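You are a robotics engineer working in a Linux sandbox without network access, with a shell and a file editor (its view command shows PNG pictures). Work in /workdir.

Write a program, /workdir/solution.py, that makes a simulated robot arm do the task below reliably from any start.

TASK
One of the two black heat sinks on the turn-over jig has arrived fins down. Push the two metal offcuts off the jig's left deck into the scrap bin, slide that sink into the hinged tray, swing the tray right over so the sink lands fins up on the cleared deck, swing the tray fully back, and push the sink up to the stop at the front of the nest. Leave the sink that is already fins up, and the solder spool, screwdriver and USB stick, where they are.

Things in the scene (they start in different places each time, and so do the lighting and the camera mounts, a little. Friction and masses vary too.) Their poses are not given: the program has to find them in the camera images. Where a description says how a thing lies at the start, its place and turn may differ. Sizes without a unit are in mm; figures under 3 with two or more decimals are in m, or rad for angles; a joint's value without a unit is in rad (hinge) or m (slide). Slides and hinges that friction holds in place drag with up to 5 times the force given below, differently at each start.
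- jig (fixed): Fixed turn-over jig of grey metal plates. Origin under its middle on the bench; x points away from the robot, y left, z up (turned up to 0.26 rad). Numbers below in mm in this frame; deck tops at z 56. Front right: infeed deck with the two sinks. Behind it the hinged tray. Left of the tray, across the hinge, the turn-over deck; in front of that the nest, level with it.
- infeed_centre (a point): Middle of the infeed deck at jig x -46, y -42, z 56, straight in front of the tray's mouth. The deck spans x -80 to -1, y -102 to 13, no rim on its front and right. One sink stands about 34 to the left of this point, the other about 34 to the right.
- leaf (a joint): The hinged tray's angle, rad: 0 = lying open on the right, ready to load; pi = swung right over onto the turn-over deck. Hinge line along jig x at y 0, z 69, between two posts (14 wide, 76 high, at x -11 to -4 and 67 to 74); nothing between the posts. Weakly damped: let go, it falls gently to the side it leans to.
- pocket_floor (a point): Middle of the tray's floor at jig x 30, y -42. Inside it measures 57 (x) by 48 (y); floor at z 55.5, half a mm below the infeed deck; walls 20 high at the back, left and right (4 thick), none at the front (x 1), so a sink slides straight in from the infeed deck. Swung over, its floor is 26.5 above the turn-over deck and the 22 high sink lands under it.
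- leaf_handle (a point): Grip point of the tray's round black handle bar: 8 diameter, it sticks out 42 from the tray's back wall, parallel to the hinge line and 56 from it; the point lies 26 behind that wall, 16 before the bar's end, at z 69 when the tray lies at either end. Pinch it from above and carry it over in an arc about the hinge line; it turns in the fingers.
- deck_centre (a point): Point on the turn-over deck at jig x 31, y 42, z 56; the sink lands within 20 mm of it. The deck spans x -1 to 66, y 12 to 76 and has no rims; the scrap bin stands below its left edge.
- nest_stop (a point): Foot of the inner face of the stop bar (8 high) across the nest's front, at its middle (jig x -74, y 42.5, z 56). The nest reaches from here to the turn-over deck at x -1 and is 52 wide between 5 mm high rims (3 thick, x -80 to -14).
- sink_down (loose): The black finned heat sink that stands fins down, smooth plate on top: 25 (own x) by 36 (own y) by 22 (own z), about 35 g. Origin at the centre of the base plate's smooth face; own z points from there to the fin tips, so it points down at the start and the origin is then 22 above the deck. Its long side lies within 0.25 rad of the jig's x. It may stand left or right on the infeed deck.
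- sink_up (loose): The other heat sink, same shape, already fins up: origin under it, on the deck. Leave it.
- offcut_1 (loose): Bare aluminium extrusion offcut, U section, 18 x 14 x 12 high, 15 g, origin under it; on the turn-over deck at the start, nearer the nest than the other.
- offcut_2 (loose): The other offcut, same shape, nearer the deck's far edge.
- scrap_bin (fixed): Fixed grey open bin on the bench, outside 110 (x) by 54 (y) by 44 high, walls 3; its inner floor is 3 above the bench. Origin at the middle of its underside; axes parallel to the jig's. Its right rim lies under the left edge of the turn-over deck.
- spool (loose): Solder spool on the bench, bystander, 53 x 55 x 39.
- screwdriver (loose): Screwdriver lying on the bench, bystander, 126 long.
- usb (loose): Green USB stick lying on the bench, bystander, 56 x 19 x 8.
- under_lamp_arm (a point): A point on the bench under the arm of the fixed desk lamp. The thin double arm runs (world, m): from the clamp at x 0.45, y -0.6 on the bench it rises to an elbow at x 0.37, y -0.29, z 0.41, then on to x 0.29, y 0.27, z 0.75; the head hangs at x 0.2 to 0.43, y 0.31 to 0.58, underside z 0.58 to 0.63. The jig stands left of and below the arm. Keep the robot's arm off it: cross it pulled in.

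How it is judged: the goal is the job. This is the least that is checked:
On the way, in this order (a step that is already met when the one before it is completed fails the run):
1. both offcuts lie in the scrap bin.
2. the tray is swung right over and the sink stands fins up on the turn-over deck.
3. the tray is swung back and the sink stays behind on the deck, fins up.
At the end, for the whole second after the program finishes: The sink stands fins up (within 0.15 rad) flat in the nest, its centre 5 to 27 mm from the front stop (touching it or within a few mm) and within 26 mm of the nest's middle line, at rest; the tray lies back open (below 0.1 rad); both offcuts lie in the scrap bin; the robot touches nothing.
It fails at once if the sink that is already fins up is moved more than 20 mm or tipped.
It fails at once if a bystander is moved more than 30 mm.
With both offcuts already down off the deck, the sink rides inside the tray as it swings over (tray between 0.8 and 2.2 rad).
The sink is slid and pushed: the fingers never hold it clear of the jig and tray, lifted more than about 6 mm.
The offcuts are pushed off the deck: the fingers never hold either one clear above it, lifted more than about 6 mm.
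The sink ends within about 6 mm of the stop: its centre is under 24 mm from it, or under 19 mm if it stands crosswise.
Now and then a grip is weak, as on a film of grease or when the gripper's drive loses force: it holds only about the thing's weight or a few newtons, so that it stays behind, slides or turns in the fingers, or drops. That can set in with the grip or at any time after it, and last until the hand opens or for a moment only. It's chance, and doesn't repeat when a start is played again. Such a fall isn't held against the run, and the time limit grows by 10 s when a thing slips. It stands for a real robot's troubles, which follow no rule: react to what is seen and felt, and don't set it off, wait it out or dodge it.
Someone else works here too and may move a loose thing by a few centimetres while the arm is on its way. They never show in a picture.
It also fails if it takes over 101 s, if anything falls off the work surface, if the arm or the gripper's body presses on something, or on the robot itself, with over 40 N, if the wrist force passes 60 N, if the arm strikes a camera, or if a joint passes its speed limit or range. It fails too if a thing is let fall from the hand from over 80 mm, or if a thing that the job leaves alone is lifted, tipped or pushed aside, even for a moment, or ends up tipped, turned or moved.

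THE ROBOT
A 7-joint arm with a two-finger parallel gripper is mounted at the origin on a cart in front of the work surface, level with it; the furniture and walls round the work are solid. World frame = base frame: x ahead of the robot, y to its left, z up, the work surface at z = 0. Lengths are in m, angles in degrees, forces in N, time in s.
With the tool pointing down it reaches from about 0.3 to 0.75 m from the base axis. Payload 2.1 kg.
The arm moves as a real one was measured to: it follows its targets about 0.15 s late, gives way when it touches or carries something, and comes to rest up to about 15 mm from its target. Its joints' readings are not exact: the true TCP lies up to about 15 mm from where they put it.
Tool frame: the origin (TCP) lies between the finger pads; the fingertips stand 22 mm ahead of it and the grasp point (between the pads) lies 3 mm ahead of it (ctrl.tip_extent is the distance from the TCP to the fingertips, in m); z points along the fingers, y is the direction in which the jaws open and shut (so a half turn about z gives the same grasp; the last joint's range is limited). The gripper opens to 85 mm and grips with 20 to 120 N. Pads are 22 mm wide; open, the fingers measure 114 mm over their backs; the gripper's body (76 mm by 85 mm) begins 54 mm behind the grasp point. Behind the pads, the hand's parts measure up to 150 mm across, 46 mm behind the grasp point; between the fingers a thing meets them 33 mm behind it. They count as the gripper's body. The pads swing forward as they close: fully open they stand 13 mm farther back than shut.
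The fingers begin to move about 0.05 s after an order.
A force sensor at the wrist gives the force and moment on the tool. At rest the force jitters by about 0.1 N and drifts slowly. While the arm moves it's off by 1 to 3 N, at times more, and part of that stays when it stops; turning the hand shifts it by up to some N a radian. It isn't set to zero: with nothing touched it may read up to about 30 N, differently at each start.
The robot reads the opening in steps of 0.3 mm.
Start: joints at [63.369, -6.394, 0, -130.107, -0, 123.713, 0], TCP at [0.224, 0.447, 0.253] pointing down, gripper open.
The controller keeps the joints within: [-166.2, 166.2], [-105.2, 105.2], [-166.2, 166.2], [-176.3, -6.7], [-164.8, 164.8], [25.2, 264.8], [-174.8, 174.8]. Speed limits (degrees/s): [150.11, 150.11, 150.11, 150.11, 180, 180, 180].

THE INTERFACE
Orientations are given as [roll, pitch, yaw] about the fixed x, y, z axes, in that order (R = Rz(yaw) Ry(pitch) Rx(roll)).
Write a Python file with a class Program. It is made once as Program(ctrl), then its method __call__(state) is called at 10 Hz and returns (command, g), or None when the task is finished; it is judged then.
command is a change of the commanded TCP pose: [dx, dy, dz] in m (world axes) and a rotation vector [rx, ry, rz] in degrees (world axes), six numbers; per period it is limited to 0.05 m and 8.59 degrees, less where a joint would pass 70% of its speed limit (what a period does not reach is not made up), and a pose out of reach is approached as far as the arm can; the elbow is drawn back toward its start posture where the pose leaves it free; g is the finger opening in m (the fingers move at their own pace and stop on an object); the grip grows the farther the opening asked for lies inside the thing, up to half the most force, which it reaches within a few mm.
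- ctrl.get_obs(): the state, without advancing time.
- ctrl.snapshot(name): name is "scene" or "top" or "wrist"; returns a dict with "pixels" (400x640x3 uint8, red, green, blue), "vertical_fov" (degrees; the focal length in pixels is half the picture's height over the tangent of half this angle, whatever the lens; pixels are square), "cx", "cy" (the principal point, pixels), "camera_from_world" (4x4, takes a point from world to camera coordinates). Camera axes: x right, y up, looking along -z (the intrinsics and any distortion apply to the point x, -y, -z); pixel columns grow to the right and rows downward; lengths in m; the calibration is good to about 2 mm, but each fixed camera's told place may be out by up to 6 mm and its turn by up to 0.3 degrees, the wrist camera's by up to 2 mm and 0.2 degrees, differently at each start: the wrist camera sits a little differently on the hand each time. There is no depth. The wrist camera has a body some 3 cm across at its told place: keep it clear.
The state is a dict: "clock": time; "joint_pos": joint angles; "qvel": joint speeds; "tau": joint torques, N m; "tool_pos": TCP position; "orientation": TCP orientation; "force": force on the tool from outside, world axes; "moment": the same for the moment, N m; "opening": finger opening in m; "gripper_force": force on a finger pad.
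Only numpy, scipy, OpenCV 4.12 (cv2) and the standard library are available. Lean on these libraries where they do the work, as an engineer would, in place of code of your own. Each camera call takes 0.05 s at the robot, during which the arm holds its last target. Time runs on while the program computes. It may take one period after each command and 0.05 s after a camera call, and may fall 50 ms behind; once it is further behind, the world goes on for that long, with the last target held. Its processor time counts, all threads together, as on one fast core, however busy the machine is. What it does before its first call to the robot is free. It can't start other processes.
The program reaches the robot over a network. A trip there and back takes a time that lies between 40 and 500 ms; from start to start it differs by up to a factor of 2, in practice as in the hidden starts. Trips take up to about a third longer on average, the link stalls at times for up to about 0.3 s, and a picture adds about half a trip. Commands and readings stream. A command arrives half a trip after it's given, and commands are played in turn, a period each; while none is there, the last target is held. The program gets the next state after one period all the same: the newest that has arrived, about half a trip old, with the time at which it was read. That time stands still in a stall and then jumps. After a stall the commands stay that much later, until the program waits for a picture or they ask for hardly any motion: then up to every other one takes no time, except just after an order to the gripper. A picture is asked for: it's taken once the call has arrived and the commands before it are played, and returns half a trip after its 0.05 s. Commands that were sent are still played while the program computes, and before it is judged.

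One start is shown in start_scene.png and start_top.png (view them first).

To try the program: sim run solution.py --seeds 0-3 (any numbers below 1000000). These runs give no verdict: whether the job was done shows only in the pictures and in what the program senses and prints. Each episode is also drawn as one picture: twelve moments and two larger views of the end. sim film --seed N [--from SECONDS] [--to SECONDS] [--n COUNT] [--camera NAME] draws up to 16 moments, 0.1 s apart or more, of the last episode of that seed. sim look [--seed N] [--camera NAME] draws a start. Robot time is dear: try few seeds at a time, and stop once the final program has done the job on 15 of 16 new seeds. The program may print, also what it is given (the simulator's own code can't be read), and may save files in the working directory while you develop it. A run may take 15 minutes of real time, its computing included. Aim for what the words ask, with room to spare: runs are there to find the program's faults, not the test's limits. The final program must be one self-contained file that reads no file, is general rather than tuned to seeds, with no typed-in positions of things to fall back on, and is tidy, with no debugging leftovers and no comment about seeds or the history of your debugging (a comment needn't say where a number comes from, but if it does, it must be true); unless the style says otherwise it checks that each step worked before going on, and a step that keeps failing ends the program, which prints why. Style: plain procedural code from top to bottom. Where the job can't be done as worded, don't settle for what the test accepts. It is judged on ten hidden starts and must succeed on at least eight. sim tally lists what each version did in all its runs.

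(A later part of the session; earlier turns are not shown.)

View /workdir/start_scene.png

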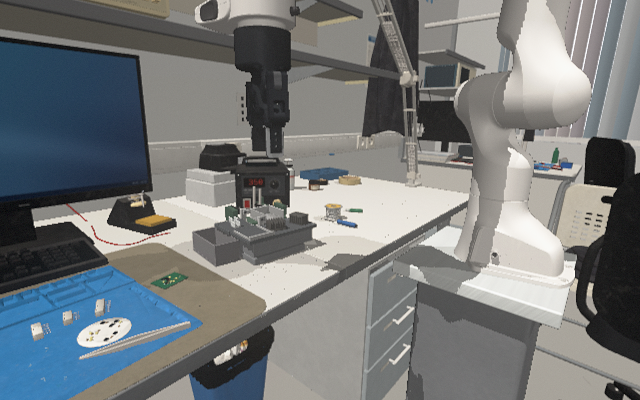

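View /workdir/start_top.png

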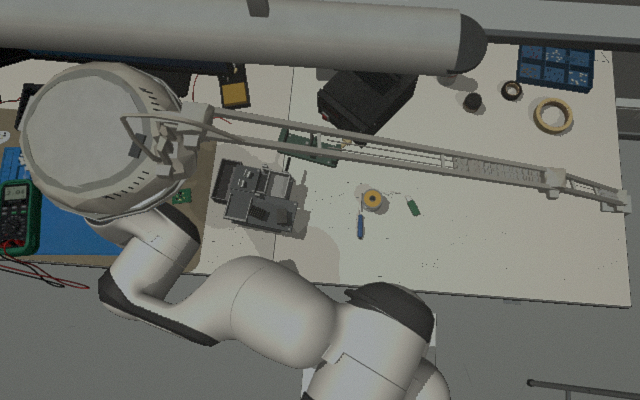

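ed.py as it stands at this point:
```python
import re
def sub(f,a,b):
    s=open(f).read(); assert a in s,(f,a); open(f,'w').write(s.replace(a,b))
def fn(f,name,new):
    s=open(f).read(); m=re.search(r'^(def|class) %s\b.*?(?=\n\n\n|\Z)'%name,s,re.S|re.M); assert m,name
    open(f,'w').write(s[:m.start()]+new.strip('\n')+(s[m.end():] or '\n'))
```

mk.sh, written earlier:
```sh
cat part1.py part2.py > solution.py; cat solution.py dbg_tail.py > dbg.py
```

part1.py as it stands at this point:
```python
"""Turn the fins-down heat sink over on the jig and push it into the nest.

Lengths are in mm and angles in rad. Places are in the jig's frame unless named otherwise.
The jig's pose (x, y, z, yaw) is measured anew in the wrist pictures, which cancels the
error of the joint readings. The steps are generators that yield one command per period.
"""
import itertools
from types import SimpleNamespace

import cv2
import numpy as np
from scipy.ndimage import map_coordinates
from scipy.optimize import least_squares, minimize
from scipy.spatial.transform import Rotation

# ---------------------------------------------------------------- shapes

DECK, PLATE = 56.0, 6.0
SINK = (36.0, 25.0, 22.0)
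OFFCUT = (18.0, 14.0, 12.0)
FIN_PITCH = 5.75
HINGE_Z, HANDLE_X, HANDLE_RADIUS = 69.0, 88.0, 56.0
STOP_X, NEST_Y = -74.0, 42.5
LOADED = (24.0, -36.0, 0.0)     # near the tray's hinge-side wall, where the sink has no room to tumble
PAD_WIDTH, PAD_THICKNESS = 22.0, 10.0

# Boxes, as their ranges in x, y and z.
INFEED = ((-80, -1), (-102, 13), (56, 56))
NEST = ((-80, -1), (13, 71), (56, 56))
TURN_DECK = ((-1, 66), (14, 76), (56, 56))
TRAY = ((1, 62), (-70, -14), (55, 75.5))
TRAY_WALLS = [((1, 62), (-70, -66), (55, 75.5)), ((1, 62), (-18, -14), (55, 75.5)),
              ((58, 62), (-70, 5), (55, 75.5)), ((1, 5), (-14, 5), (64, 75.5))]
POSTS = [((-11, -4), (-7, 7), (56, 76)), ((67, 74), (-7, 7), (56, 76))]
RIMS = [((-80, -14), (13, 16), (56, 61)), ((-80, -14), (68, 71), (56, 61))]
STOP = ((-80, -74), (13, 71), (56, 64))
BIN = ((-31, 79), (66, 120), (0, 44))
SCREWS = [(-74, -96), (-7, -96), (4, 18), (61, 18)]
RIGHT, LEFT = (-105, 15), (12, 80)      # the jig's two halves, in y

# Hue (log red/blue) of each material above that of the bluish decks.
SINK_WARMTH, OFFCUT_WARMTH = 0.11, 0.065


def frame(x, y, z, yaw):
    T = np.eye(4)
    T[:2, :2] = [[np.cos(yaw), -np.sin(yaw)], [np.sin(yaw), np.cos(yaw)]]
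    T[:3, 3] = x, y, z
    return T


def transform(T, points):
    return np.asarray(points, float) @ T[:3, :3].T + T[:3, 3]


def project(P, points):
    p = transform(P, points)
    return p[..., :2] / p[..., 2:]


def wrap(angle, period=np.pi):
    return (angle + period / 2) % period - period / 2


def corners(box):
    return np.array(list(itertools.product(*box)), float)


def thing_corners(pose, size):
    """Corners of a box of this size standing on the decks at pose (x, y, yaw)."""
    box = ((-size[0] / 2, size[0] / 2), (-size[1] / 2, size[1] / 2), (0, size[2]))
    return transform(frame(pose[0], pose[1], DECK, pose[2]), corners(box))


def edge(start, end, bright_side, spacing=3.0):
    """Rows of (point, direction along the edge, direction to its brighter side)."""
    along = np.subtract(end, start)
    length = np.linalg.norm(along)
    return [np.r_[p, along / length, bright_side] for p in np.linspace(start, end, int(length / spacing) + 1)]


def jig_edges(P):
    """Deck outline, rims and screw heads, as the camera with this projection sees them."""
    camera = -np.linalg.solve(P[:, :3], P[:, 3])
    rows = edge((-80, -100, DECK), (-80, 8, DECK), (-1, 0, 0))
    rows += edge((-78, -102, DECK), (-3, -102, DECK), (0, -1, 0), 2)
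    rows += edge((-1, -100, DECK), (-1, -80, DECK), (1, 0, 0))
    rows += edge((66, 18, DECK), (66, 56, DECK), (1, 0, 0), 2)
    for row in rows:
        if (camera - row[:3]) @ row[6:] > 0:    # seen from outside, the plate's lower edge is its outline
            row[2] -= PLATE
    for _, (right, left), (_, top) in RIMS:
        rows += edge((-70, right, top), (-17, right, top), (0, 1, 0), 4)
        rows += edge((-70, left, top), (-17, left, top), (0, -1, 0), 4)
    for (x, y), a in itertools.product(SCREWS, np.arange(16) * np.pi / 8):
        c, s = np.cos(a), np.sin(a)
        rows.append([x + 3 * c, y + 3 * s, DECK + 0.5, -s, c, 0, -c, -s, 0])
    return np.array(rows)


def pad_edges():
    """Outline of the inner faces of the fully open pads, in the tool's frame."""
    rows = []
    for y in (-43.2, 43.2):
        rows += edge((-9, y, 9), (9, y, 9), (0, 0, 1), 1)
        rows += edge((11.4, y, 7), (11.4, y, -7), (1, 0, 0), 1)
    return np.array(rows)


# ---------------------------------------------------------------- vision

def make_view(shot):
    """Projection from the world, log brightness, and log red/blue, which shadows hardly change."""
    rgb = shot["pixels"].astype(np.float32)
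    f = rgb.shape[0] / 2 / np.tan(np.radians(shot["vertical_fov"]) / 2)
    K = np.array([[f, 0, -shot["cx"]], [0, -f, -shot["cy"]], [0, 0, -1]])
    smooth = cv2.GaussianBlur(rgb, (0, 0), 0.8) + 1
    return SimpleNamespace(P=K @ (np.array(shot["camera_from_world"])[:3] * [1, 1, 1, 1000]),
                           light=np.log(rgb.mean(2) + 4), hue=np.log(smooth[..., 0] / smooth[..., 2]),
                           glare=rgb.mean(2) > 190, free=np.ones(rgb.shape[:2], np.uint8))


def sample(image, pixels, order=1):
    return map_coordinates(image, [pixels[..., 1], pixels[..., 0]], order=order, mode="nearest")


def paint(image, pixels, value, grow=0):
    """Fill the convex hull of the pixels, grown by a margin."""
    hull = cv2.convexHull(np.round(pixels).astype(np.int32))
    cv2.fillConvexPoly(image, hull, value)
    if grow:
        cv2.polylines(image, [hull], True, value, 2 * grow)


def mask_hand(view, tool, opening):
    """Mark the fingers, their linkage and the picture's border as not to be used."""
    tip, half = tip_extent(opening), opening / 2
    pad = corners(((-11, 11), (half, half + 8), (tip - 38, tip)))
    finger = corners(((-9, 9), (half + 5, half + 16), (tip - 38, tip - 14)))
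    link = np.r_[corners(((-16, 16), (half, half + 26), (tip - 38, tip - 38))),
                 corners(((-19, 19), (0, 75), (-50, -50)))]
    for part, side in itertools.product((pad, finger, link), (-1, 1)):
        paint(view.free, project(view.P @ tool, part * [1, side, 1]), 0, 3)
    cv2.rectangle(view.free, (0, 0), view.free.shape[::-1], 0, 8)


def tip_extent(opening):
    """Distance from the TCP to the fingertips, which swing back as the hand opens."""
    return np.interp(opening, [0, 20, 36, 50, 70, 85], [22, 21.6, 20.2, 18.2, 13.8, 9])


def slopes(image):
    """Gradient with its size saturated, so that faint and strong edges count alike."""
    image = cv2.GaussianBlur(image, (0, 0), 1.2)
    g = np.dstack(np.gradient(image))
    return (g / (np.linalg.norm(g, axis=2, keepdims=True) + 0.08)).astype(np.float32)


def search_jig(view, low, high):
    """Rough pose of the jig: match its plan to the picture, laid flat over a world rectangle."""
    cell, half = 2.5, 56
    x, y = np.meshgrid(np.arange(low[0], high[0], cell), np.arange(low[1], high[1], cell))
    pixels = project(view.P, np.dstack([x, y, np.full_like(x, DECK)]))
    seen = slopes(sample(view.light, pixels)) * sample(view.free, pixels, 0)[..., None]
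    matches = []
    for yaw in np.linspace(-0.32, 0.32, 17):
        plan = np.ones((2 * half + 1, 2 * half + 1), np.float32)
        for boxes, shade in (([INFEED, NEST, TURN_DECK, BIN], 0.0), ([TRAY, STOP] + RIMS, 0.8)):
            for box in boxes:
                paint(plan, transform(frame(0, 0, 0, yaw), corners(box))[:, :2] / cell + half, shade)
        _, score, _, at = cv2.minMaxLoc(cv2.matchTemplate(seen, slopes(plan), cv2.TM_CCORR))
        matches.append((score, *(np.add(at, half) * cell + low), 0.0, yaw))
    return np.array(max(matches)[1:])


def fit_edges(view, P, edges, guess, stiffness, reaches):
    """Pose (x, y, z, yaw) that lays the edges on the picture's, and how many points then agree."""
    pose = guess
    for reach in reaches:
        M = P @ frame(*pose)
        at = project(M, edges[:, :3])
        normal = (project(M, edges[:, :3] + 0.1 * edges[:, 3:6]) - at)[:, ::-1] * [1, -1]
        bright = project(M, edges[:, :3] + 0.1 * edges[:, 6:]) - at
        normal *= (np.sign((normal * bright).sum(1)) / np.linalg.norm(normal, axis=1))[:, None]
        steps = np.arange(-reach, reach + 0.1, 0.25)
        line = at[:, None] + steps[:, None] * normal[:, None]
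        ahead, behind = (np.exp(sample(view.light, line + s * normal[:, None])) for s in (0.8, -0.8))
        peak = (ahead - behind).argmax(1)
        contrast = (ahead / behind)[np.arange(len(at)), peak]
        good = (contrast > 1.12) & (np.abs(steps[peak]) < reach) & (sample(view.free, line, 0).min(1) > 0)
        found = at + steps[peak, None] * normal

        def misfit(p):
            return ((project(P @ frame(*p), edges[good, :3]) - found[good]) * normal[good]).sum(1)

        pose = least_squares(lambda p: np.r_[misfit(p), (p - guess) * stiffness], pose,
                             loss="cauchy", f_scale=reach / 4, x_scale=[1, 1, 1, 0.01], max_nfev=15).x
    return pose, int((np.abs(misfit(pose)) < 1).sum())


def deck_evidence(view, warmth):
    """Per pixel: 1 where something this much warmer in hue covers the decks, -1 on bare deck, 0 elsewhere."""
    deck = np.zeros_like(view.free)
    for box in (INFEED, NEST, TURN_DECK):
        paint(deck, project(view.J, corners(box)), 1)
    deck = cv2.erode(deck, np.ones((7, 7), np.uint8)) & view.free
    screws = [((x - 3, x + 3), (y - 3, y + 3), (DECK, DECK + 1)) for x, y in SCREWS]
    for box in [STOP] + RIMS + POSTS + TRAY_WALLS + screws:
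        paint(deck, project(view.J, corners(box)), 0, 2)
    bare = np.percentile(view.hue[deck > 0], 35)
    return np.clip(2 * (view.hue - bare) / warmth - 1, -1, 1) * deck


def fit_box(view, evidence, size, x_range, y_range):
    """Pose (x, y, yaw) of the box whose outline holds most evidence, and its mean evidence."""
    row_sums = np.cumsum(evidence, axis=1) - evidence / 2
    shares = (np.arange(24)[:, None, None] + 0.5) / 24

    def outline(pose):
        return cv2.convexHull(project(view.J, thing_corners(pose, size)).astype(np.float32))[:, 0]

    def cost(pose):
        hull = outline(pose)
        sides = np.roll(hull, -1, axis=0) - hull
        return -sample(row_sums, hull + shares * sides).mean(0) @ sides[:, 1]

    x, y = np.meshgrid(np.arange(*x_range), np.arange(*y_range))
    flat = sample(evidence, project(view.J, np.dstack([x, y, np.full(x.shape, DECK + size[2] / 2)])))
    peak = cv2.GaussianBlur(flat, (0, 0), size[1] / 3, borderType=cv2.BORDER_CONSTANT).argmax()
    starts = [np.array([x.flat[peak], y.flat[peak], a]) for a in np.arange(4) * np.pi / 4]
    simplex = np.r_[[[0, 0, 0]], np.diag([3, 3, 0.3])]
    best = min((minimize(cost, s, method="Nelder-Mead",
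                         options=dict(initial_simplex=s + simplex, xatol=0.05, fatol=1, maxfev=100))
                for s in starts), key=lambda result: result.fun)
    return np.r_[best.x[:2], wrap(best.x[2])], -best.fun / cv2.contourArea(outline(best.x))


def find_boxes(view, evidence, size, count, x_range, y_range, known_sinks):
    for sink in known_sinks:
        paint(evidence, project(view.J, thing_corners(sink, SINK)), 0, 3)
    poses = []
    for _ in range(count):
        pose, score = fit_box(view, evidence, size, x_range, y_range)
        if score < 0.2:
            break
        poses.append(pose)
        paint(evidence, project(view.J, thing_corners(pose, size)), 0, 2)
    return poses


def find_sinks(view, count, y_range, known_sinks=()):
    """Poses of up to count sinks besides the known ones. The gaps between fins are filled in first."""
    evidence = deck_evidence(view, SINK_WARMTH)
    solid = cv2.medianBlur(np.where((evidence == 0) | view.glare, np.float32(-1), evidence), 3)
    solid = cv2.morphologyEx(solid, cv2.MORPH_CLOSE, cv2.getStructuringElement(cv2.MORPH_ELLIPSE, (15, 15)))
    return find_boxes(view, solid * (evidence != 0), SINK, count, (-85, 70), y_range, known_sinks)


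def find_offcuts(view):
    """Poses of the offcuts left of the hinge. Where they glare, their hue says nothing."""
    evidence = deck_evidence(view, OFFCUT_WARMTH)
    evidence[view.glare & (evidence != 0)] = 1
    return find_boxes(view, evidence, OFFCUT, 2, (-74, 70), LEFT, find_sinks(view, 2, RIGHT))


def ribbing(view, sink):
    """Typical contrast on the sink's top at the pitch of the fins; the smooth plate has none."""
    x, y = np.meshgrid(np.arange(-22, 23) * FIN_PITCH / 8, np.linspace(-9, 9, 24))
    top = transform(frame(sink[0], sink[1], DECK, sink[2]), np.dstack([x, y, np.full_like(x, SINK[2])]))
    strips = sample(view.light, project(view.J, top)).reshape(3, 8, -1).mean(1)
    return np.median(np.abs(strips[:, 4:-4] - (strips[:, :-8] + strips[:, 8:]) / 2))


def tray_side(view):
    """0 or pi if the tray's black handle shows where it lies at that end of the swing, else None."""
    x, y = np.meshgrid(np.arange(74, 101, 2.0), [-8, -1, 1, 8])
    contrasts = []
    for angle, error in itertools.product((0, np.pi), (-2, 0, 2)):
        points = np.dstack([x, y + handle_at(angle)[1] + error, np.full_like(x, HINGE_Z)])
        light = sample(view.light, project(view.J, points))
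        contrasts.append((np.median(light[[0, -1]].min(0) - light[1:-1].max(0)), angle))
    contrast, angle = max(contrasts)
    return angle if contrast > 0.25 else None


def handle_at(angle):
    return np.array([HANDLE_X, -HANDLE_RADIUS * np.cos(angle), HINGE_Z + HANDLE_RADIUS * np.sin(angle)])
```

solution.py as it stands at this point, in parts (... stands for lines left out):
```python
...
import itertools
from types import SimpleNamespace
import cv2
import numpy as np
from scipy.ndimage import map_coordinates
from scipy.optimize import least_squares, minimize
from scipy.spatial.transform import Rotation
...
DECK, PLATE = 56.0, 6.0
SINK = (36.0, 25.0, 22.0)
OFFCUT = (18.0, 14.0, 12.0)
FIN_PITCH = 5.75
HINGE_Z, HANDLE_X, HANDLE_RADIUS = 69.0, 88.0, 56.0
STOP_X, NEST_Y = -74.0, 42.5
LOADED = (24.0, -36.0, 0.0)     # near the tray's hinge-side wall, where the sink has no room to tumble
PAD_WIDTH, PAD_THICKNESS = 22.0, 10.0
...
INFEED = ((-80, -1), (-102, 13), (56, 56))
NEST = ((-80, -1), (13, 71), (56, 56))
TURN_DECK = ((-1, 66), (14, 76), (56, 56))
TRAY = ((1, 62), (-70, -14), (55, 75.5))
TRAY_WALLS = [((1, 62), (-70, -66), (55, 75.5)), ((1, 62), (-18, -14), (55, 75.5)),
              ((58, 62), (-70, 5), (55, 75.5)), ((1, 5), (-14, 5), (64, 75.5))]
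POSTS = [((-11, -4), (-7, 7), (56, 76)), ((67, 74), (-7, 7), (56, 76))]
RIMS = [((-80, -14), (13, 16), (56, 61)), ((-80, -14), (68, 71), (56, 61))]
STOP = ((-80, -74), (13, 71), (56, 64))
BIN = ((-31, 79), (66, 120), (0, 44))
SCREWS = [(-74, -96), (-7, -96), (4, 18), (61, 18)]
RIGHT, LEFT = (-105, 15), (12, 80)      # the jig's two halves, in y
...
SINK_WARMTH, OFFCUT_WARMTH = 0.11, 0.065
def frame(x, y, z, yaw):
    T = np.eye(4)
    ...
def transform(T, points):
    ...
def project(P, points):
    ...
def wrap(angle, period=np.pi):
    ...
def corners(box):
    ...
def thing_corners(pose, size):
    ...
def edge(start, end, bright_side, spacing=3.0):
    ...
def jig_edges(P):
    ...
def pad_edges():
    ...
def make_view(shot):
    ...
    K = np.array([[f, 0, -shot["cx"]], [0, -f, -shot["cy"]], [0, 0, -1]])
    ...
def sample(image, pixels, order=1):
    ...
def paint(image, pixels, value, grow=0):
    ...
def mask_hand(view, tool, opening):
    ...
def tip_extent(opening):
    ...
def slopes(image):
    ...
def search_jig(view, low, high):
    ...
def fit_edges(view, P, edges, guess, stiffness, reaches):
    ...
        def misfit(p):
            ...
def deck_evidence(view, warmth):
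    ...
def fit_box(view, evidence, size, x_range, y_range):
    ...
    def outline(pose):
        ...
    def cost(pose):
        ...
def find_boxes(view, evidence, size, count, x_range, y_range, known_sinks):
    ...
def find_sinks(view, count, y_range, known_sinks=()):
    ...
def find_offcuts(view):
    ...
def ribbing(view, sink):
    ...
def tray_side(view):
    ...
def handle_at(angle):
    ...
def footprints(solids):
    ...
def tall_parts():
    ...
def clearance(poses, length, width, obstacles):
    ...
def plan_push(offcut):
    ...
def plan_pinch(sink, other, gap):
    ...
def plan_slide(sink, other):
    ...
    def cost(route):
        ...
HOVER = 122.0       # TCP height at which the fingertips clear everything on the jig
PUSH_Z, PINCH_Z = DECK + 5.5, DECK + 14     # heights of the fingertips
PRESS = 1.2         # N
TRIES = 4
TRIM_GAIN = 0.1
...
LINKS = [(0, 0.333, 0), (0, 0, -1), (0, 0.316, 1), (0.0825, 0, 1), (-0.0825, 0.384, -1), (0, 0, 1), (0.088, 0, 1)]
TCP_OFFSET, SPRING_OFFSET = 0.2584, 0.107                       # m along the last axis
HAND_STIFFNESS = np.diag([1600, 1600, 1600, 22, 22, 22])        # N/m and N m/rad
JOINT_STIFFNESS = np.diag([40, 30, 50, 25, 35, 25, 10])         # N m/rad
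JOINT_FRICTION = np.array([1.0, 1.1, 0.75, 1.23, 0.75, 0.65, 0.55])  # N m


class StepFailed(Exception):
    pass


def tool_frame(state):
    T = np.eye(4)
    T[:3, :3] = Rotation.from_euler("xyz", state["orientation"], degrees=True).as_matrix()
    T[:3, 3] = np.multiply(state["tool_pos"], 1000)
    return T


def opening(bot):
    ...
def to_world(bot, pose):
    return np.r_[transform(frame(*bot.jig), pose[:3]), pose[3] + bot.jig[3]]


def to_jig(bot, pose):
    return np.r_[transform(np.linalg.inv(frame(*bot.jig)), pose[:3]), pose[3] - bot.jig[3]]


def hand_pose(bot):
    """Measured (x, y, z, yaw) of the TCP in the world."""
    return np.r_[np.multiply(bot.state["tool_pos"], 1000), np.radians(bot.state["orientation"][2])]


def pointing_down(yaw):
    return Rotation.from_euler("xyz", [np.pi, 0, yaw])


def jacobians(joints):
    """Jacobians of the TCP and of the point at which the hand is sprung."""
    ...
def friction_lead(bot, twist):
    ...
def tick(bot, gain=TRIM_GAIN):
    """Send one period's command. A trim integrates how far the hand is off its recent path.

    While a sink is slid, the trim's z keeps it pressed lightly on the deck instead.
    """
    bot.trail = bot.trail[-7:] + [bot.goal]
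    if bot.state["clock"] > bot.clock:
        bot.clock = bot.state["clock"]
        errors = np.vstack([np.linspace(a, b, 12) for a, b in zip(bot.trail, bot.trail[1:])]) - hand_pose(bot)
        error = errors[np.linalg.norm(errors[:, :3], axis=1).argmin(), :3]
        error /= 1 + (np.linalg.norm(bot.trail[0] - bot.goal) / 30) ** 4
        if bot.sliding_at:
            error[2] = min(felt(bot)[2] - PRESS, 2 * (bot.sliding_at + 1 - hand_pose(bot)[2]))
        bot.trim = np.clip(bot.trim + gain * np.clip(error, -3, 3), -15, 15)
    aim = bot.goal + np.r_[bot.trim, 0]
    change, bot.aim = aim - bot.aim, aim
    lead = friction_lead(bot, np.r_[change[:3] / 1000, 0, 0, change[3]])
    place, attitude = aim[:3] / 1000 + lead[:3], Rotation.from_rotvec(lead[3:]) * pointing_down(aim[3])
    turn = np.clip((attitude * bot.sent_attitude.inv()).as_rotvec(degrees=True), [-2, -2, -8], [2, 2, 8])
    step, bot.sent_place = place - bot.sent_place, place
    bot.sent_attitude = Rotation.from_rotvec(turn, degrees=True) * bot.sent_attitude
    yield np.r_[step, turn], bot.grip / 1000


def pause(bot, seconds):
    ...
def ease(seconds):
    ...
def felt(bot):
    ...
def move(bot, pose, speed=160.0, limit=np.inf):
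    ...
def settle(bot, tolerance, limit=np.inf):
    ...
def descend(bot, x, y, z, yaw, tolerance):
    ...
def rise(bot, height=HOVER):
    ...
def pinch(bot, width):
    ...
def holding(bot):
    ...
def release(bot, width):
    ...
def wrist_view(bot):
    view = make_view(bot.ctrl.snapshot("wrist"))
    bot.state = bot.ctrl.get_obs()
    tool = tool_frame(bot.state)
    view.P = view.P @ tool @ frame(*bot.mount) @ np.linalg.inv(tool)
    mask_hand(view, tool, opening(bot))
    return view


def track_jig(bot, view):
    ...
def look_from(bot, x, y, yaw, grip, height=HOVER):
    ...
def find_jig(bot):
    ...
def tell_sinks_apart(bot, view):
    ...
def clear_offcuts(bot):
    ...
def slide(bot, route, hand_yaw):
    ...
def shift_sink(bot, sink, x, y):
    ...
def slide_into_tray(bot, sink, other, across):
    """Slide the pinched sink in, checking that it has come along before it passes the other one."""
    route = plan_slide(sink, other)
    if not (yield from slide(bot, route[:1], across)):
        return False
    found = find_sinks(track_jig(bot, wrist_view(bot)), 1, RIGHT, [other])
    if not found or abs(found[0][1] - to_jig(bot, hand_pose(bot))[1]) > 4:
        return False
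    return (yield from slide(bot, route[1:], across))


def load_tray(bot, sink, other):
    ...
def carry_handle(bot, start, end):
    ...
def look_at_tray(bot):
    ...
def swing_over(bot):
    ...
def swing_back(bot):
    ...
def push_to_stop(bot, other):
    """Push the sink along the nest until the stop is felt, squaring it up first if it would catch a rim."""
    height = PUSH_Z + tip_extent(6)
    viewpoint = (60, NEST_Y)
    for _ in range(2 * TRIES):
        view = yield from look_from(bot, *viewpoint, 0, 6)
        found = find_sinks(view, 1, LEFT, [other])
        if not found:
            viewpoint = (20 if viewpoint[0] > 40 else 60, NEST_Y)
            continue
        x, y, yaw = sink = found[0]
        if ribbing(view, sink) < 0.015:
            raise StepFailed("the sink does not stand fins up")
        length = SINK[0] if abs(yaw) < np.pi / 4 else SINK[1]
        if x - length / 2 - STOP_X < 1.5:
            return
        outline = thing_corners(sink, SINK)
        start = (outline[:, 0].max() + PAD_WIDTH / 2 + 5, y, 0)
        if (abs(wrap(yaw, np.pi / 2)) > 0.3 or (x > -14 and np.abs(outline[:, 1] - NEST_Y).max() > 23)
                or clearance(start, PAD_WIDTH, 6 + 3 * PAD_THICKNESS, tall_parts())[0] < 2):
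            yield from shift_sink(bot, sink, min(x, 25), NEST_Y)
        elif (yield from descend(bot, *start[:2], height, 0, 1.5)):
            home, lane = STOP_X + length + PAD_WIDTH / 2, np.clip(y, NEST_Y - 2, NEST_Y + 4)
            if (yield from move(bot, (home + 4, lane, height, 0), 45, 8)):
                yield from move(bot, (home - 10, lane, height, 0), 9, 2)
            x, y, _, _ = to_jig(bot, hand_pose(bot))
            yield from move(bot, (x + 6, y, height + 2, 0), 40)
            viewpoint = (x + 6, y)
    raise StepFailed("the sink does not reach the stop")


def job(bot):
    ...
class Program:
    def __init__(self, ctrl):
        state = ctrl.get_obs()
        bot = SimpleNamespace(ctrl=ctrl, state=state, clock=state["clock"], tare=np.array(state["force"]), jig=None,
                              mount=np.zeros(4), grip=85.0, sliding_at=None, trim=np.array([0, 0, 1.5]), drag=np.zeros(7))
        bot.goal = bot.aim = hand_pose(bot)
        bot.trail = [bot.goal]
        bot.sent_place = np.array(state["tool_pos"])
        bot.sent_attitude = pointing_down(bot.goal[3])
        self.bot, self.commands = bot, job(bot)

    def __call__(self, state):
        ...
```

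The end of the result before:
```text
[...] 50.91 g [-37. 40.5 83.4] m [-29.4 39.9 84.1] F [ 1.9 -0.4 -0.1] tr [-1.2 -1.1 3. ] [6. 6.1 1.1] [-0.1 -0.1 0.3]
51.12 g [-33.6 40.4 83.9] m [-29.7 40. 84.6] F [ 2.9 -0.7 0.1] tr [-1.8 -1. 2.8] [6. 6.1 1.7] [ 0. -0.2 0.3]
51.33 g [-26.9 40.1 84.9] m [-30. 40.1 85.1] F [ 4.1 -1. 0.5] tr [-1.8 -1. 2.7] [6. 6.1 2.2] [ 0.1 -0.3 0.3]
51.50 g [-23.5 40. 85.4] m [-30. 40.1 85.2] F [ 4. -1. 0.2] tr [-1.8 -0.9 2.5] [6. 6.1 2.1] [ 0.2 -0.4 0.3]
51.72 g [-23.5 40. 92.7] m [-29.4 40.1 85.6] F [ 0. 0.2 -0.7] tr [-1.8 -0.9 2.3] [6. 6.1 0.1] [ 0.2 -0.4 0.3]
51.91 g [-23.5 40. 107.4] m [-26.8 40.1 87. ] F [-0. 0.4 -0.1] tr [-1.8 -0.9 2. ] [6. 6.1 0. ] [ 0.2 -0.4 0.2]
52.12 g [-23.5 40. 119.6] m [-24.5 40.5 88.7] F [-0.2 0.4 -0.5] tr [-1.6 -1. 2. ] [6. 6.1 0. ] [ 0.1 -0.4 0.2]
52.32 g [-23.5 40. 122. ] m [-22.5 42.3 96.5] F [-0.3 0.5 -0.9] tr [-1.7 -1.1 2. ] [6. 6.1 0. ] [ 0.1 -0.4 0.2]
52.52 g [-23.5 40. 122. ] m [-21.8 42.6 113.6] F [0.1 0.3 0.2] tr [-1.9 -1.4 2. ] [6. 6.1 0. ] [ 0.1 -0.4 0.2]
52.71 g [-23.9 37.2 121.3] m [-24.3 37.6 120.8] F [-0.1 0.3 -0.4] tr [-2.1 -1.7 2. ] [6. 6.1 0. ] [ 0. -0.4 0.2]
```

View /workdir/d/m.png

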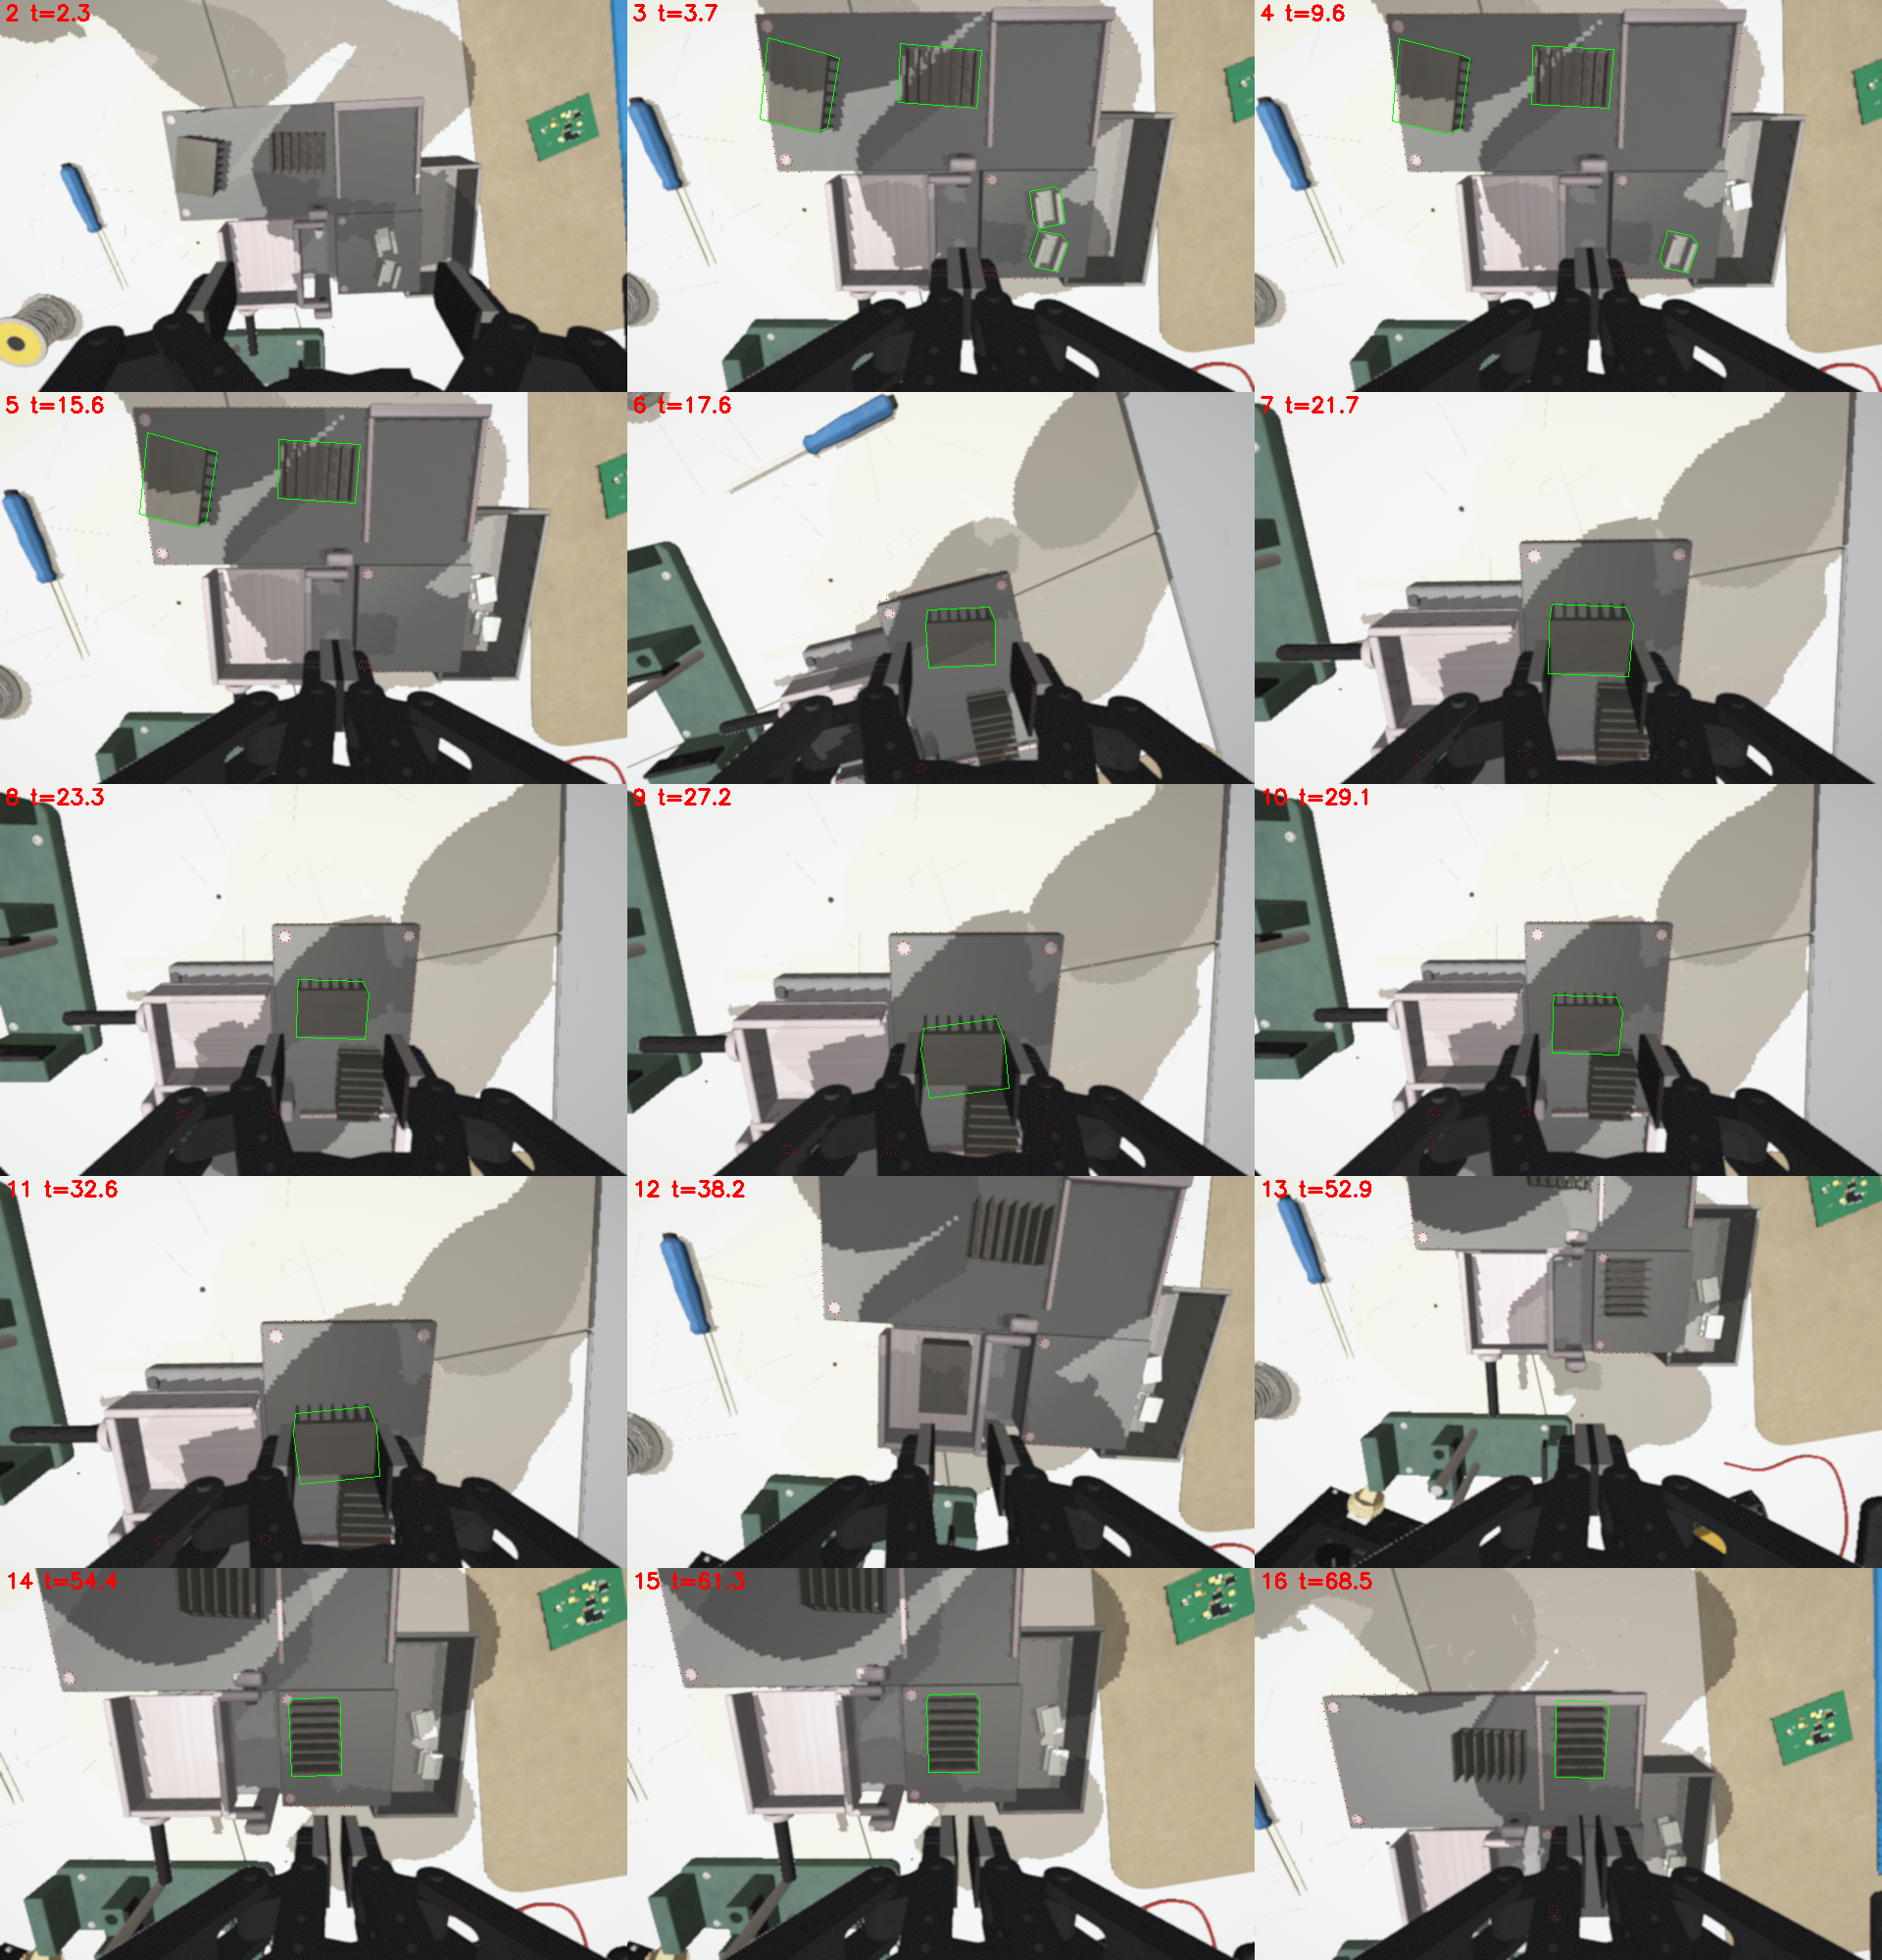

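```bash
cd /workdir; cat > cal.py <<'E'
import pickle,glob
from solution import *
np.set_printoptions(precision=3,suppress=True,linewidth=200)
for f in sorted(glob.glob('d/r*.pkl')):
    log,V,ev=pickle.load(open(f,'rb'));C=[];D=[]
    for r in V:
        if 'J' not in r: continue
        s=r['shot'];T=np.array(s['camera_from_world']).copy();T[:3,3]*=1e3;P=make_view(s).P;K=P[:,:3]@T[:3,:3].T
        M=np.eye(4);M[:3]=np.linalg.solve(K,r['J']);C.append(np.linalg.inv(T));D.append(M)
    X=np.eye(4);X[:3,3]=[-78.95,8.16,-121.37];X[:3,:3]=Rotation.from_euler('xyz',[162.139,.053,-89.963],degrees=True).as_matrix()
    H=np.array([(c@np.linalg.inv(X))[:3,3] for c in C])
    m=[float(x) for x in ev[1].split('[')[1].split(']')[0].split()]
    Hj=np.array([(np.linalg.inv(d)@np.linalg.inv(X)@frame(*m))[:3,3] for d in D])
    yaw=np.mean([np.arctan2((c@d)[1,0],(c@d)[0,0]) for c,d in zip(C,D)])
    R,e=Rotation.align_vectors(H-H.mean(0),Hj-Hj.mean(0))
    print(f,len(H),(R*Rotation.from_euler('z',-yaw)).as_rotvec(),(H-H.mean(0)-R.apply(Hj-Hj.mean(0))).std(0),m,round(yaw,3))
E
python3 cal.py
```

```text
d/r10643.pkl 14 [ 0.028  0.    -0.034] [0.758 0.558 0.982] [-1.5, -0.74, 0.66, 0.0] -0.178
d/r1238.pkl 9 [ 0.024  0.014 -0.017] [0.599 0.761 0.267] [0.28, 0.46, -0.53, 0.0] -0.012
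d/r13656.pkl 10 [ 0.029  0.007 -0.033] [0.921 0.436 0.221] [-0.09, 0.26, -0.58, -0.0] -0.182
d/r1929.pkl 10 [ 0.026  0.003 -0.034] [0.568 0.579 0.643] [1.35, -0.53, 0.16, 0.0] -0.224
d/r23047.pkl 12 [ 0.029  0.009 -0.035] [0.399 0.422 0.533] [-0.32, -0.33, -0.76, 0.0] -0.072
d/r24824.pkl 9 [ 0.026  0.008 -0.036] [0.311 0.268 0.318] [-0.18, -0.89, -1.39, -0.0] -0.135
d/r25691.pkl 10 [ 0.03   0.008 -0.035] [0.46  0.3   0.236] [0.88, -0.9, -0.53, -0.0] -0.066
d/r57954.pkl 9 [ 0.023  0.005 -0.037] [1.004 0.616 0.309] [-0.46, -0.33, 1.74, -0.0] -0.226
d/r6920.pkl 13 [ 0.033  0.012 -0.036] [0.438 0.185 0.287] [0.67, 1.08, -0.2, -0.0] 0.038
```

```bash
cd /workdir; cat > cal2.py <<'E'
import pickle,glob
from solution import *
import solution as S
np.set_printoptions(precision=2,suppress=True,linewidth=200)
X=np.eye(4);X[:3,3]=[-78.95,8.16,-121.37];X[:3,:3]=Rotation.from_euler('xyz',[162.139,.053,-89.963],degrees=True).as_matrix()
A=[]
for f in sorted(glob.glob('d/r*.pkl')):
    log,V,ev=pickle.load(open(f,'rb'));m=[float(x) for x in ev[1].split('[')[1].split(']')[0].split()];a=[]
    for r in V:
        if 'J' in r:
            v=make_view(r['shot']);v.free=r['free'];T=np.array(r['shot']['camera_from_world']).copy();T[:3,3]*=1e3;H=np.linalg.inv(T)@np.linalg.inv(X)
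            PT=v.P@H@frame(*m);e=lambda P:np.r_[P,[[0,0,0,1]]];a.append((v,PT,H,np.linalg.inv(e(PT))@e(r['J'])))
    A.append(a)
for rv,S.PLATE in [((0,0,0),6),((0,0,-.035),6),((.014,.004,-.035),6),((.02,.007,-.035),6),((.028,.007,-.035),6),((.02,.014,-.035),6),((.02,0,-.035),6),((.02,.007,-.035),8),((.02,.007,-.035),4)]:
    N=[];sd=[]
    for a in A:
        Q=[]
        for v,PT,H,TJ in a:
            H=H.copy();H[:3,:3]=Rotation.from_rotvec(rv).as_matrix()@H[:3,:3];P=PT@np.linalg.inv(H);W=H@TJ
            g=np.r_[transform(W,[0,0,56])-[0,0,56],np.arctan2(W[1,0],W[0,0])]
            q,n=fit_edges(v,P,jig_edges(P@frame(*g)),g,[.1,.1,.1,20],(6,4,2));Q.append(q);N.append(n)
        sd.append(np.std(Q,0)*[1,1,1,100])
    print(rv,S.PLATE,np.mean(N),np.mean(sd,0))
E
python3 cal2.py
```

```text
(0, 0, 0) 6 108.69791666666667 [1.1  2.12 0.8  0.71]
(0, 0, -0.035) 6 108.69791666666667 [0.73 0.77 0.8  0.71]
(0.014, 0.004, -0.035) 6 109.95833333333333 [0.75 0.56 0.7  0.76]
(0.02, 0.007, -0.035) 6 106.71875 [0.76 0.56 0.84 0.8 ]
(0.028, 0.007, -0.035) 6 102.21875 [0.81 0.58 1.03 0.9 ]
(0.02, 0.014, -0.035) 6 105.73958333333333 [0.7  0.56 0.92 0.76]
(0.02, 0, -0.035) 6 107.15625 [0.83 0.53 0.93 0.83]
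(0.02, 0.007, -0.035) 8 106.53125 [0.77 0.5  0.94 0.79]
(0.02, 0.007, -0.035) 4 105.65625 [0.57 0.57 0.63 0.69]
```

```bash
cd /workdir; python3 - <<'E'
from ed import *
A,B='part1.py','part2.py'
sub(A,"56.0, 6.0","56.0, 5.0");sub(A,"> 190","> 200")
sub(A,"(0, 75), (-50, -50)","(min(half, 20), 75), (-50, -50)")
sub(A,"    for part, side in itertools.product((pad, finger, link)","    palm = corners(((-38, 38), (0, 43), (-60, -51)))\n    for part, side in itertools.product((pad, finger, link, palm)")
sub(A,"Mark the fingers, their linkage and","Mark the hand and")
sub(B,"# N m\n","# N m\nHAND_SKEW = Rotation.from_rotvec([0.012, 0.005, -0.035])        # true attitude against the read one, by camera\n")
fn(B,'tool_frame','''
def tool_frame(state, skew=Rotation.identity()):
    T = np.eye(4)
    T[:3, :3] = (skew * Rotation.from_euler("xyz", state["orientation"], degrees=True)).as_matrix()
    T[:3, 3] = np.multiply(state["tool_pos"], 1000)
    return T
''')
fn(B,'hand_pose','''
def hand_pose(bot):
    """Measured (x, y, z, yaw) of the TCP in the world."""
    T = tool_frame(bot.state, HAND_SKEW)
    return np.r_[T[:3, 3], np.arctan2(T[1, 0], T[0, 0])]
''')
sub(B,"place, attitude = aim[:3] / 1000 + lead[:3], Rotation.from_rotvec(lead[3:]) * pointing_down(aim[3])","place = aim[:3] / 1000 + lead[:3]\n    attitude = Rotation.from_rotvec(lead[3:]) * HAND_SKEW.inv() * pointing_down(aim[3])")
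sub(B,"bot.sent_attitude = pointing_down(bot.goal[3])",'bot.sent_attitude = pointing_down(np.radians(state["orientation"][2]))')
sub(B,"""    tool = tool_frame(bot.state)
    view.P = view.P @ tool @""","""    tool = tool_frame(bot.state, HAND_SKEW)
    view.P = view.P @ tool_frame(bot.state) @""")
sub(B,"    if not found or abs(found[0][1] - to_jig(bot, hand_pose(bot))[1]) > 4:","    if not found or not -3 < (found[0][1] - to_jig(bot, hand_pose(bot))[1]) * np.sign(across) < 6:")
sub(B,"    viewpoint = (60, NEST_Y)\n","    viewpoint, blocked = (60, NEST_Y), False\n")
sub(B,"STOP_X < 1.5:","STOP_X < (3.5 if blocked else 1):")
sub(B,"""            if (yield from move(bot, (home + 4, lane, height, 0), 45, 8)):
                yield from move(bot, (home - 10, lane, height, 0), 9, 2)
""","""            blocked = not ((yield from move(bot, (home + 4, lane, height, 0), 45, 8))
                           and (yield from move(bot, (home - 14, lane, height, 0), 9, 2)))
""")
sub(B,"NEST_Y - 2, NEST_Y + 4","NEST_Y - 3, NEST_Y + 3")
E
cat > inj.py <<'E'

# fault injection
_lt=load_tray
def load_tray(bot,sink,other):
    yield from look_from(bot,*sink[:2],0,40)
    yield from shift_sink(bot,sink,*((-34,-12) if sink[1]>-40 else (-24,-80)))
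    yield from _lt(bot,sink,other)
_tk=tick
def tick(bot,gain=TRIM_GAIN):
    if not hasattr(bot,'inj'): bot.inj=[1.0,2.0,1.9] if abs(bot.tare[0])>3 else [1.35,9]; bot.k=0
    x,y,z,_=to_jig(bot,bot.goal); a=np.arctan2(z-78.8,-y)
    if bot.grip==5 and bot.inj and not bot.k and abs(a-bot.inj[0])<.08: print('inject',bot.inj.pop(0)); bot.k=1
    if bot.grip!=5: bot.k=0
    for c,g in _tk(bot,gain): yield c,(.03 if bot.k else g)
E
sh mk.sh; cat dbg.py inj.py > dbg2.py; sim run dbg.py --seeds 9-11;  sim run dbg2.py --seeds 3-4
```

```text
seed 9: ran (109.55 s, 0.49 s of it while the program computed)
  peaks (forces smoothed over 0.04 s; joint_speed as a share of its limit): {'wrist_N': 20.68, 'joint_speed': 0.37}
  printed:
    15.8 clear_offcuts () -> 
    15.8 tell_sinks_apart ( ) -> ([-51.56 -75.36  -0.21] [-51.38  -8.16  -1.41])
    The sink slipped or snagged; looking again.
    35.2 load_tray ( [-51.56 -75.36  -0.21] [-51.38  -8.16  -1.41]) -> None
    42.5 carry_handle ( 0 3.142) -> False
    The handle was not carried right over; looking where the tray lies.
    45.2 look_at_tray () -> 3.142
    53.5 carry_handle ( 3.142 0) -> True
    55.9 look_at_tray () -> 0
    62.9 pinch ( 25.000) -> False
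    63.2 shift_sink ( [25.39 65.03  0.03] 25 42.500) -> None
    70.4 pinch ( 25.000) -> False
    70.7 shift_sink ( [25.4  66.46  0.04] 25 42.500) -> None
    76.7 pinch ( 25.000) -> False
    77.0 shift_sink ( [25.16 68.11  0.04] 25 42.500) -> None
    82.9 pinch ( 25.000) -> False
    83.2 shift_sink ( [24.91 69.67  0.05] 24.912 42.500) -> None
    89.6 pinch ( 25.000) -> False
    89.9 shift_sink ( [25.2  71.82  0.05] 25 42.500) -> None
    ID 25095 jig [430.34 288.22   3.05  -0.05] 91.8 fit_box  -> ([25.16 74.44  0.05] 0.308)
    95.5 pinch ( 25.000) -> False
    95.8 shift_sink ( [25.16 74.44  0.05] 25 42.500) -> None
    101.4 pinch ( 25.000) -> False
    101.7 shift_sink ( [25.08 76.07  0.05] 25 42.500) -> None
    ID 25095 jig [430.28 288.24   3.1   -0.05] 103.5 fit_box  -> ([25.05 76.85  0.05] 0.234)
    107.2 pinch ( 25.000) -> False
    107.5 shift_sink ( [25.05 76.85  0.05] 25 42.500) -> None
    Stopped: the sink does not reach the stop
    ID 25095 jig [430.28 288.24   3.1   -0.05] 103.5 fit_box  -> ([25.05 76.85  0.05] 0.234)
seed 10: ran (56.33 s, 0.47 s of it while the program computed)
  peaks (forces smoothed over 0.04 s; joint_speed as a share of its limit): {'wrist_N': 12.16, 'joint_speed': 0.4}
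  printed:
    17.2 clear_offcuts () -> 
    17.2 tell_sinks_apart ( ) -> ([-48.5   -5.82  -0.08] [-46.38 -75.27  -1.36])
    30.6 load_tray ( [-48.5   -5.82  -0.08] [-46.38 -75.27  -1.36]) -> None
    38.4 carry_handle ( 0 3.142) -> True
    43.4 carry_handle ( 3.142 0) -> True
    45.9 look_at_tray () -> 0
    53.0 move ( (-41.000 43.820 83.380 0) 9 2) -> False
    55.0 push_to_stop ( [-46.38 -75.27  -1.36]) -> None
    Done: the sink stands fins up at the stop.
    ID 16744 jig [408.22 271.69   2.91  -0.24] 55.0 fit_box  -> ([-57.34  41.12  -0.01] 0.812)
seed 11: ran (67.53 s, 0.48 s of it while the program computed)
  peaks (forces smoothed over 0.04 s; joint_speed as a share of its limit): {'wrist_N': 13.06, 'joint_speed': 0.41}
  printed:
    16.9 clear_offcuts () -> 
    16.9 tell_sinks_apart ( ) -> ([-43.87  -8.17   0.02] [-46.01 -78.3   -1.43])
    32.8 load_tray ( [-43.87  -8.17   0.02] [-46.01 -78.3   -1.43]) -> None
    41.2 carry_handle ( 0 3.142) -> True
    46.5 carry_handle ( 3.142 0) -> True
    49.3 look_at_tray () -> 0
    56.6 shift_sink ( [21.76 31.31  0.01] 21.759 42.500) -> None
    64.2 move ( (-41.000 41.006 83.380 0) 9 2) -> False
    66.2 push_to_stop ( [-46.01 -78.3   -1.43]) -> None
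    Done: the sink stands fins up at the stop.
    ID 38004 jig [419.65 267.04   2.73  -0.28] 66.2 fit_box  -> ([-57.24  39.69   0.02] 0.836)
seed 9 drawn, picture: /workdir/pics/film_18_9.png
seed 10 drawn, picture: /workdir/pics/film_18_10.png
seed 11 drawn, picture: /workdir/pics/film_18_11.png
3 run
seed 3: ran (64.25 s, 0.48 s of it while the program computed)
  peaks (forces smoothed over 0.04 s; joint_speed as a share of its limit): {'wrist_N': 8.58, 'joint_speed': 0.36}
  printed:
    15.7 clear_offcuts () -> 
    15.7 tell_sinks_apart ( ) -> ([-47.63 -76.03   0.  ] [-44.72 -10.82  -1.31])
    21.3 shift_sink ( [-47.63 -76.03   0.  ] -24 -80) -> None
    The sink has moved; following it.
    32.2 shift_sink ( [-25.31 -77.69   0.  ] -48 -77.688) -> None
    41.1 move ( (10.000 -49.500 89.204 1.571) 35 10) -> False
    41.1 slide ( ([-20.  -49.5   0. ] [ 10.  -49.5   0. ] (24.000 -36.000 0.000)) 1.571) -> False
    The sink slipped or snagged; looking again.
    52.7 load_tray ( [-47.63 -76.03   0.  ] [-44.72 -10.82  -1.31]) -> None
    inject 1.35
    57.9 carry_handle ( 0 3.142) -> False
    The handle was not carried right over; looking where the tray lies.
    Stopped: the tray does not come to rest at either end of its swing
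    ID 23047 jig [406.93 274.59   2.32  -0.11] 52.7 fit_box  -> ([  31. -105.    0.] -0.000)
seed 4: ran (62.76 s, 0.48 s of it while the program computed)
  peaks (forces smoothed over 0.04 s; joint_speed as a share of its limit): {'wrist_N': 12.81, 'joint_speed': 0.38}
  printed:
    17.1 clear_offcuts () -> 
    17.1 tell_sinks_apart ( ) -> ([-44.54  -8.29  -0.01] [-48.  -75.2   1.5])
    22.6 shift_sink ( [-44.54  -8.29  -0.01] -34 -12) -> None
    The sink has moved; following it.
    34.6 shift_sink ( [-34.8  -12.09   0.01] -48 -12.086) -> None
    50.7 load_tray ( [-44.54  -8.29  -0.01] [-48.  -75.2   1.5]) -> None
    inject 1.0
    55.8 carry_handle ( 0 3.142) -> False
    The handle was not carried right over; looking where the tray lies.
    Stopped: the tray does not come to rest at either end of its swing
    ID 57954 jig [423.31 272.56   2.66  -0.27] 50.7 fit_box  -> ([  31. -105.    0.] -0.000)
seed 3 drawn, picture: /workdir/pics/film_20_3.png
seed 4 drawn, picture: /workdir/pics/film_20_4.png
2 run
```

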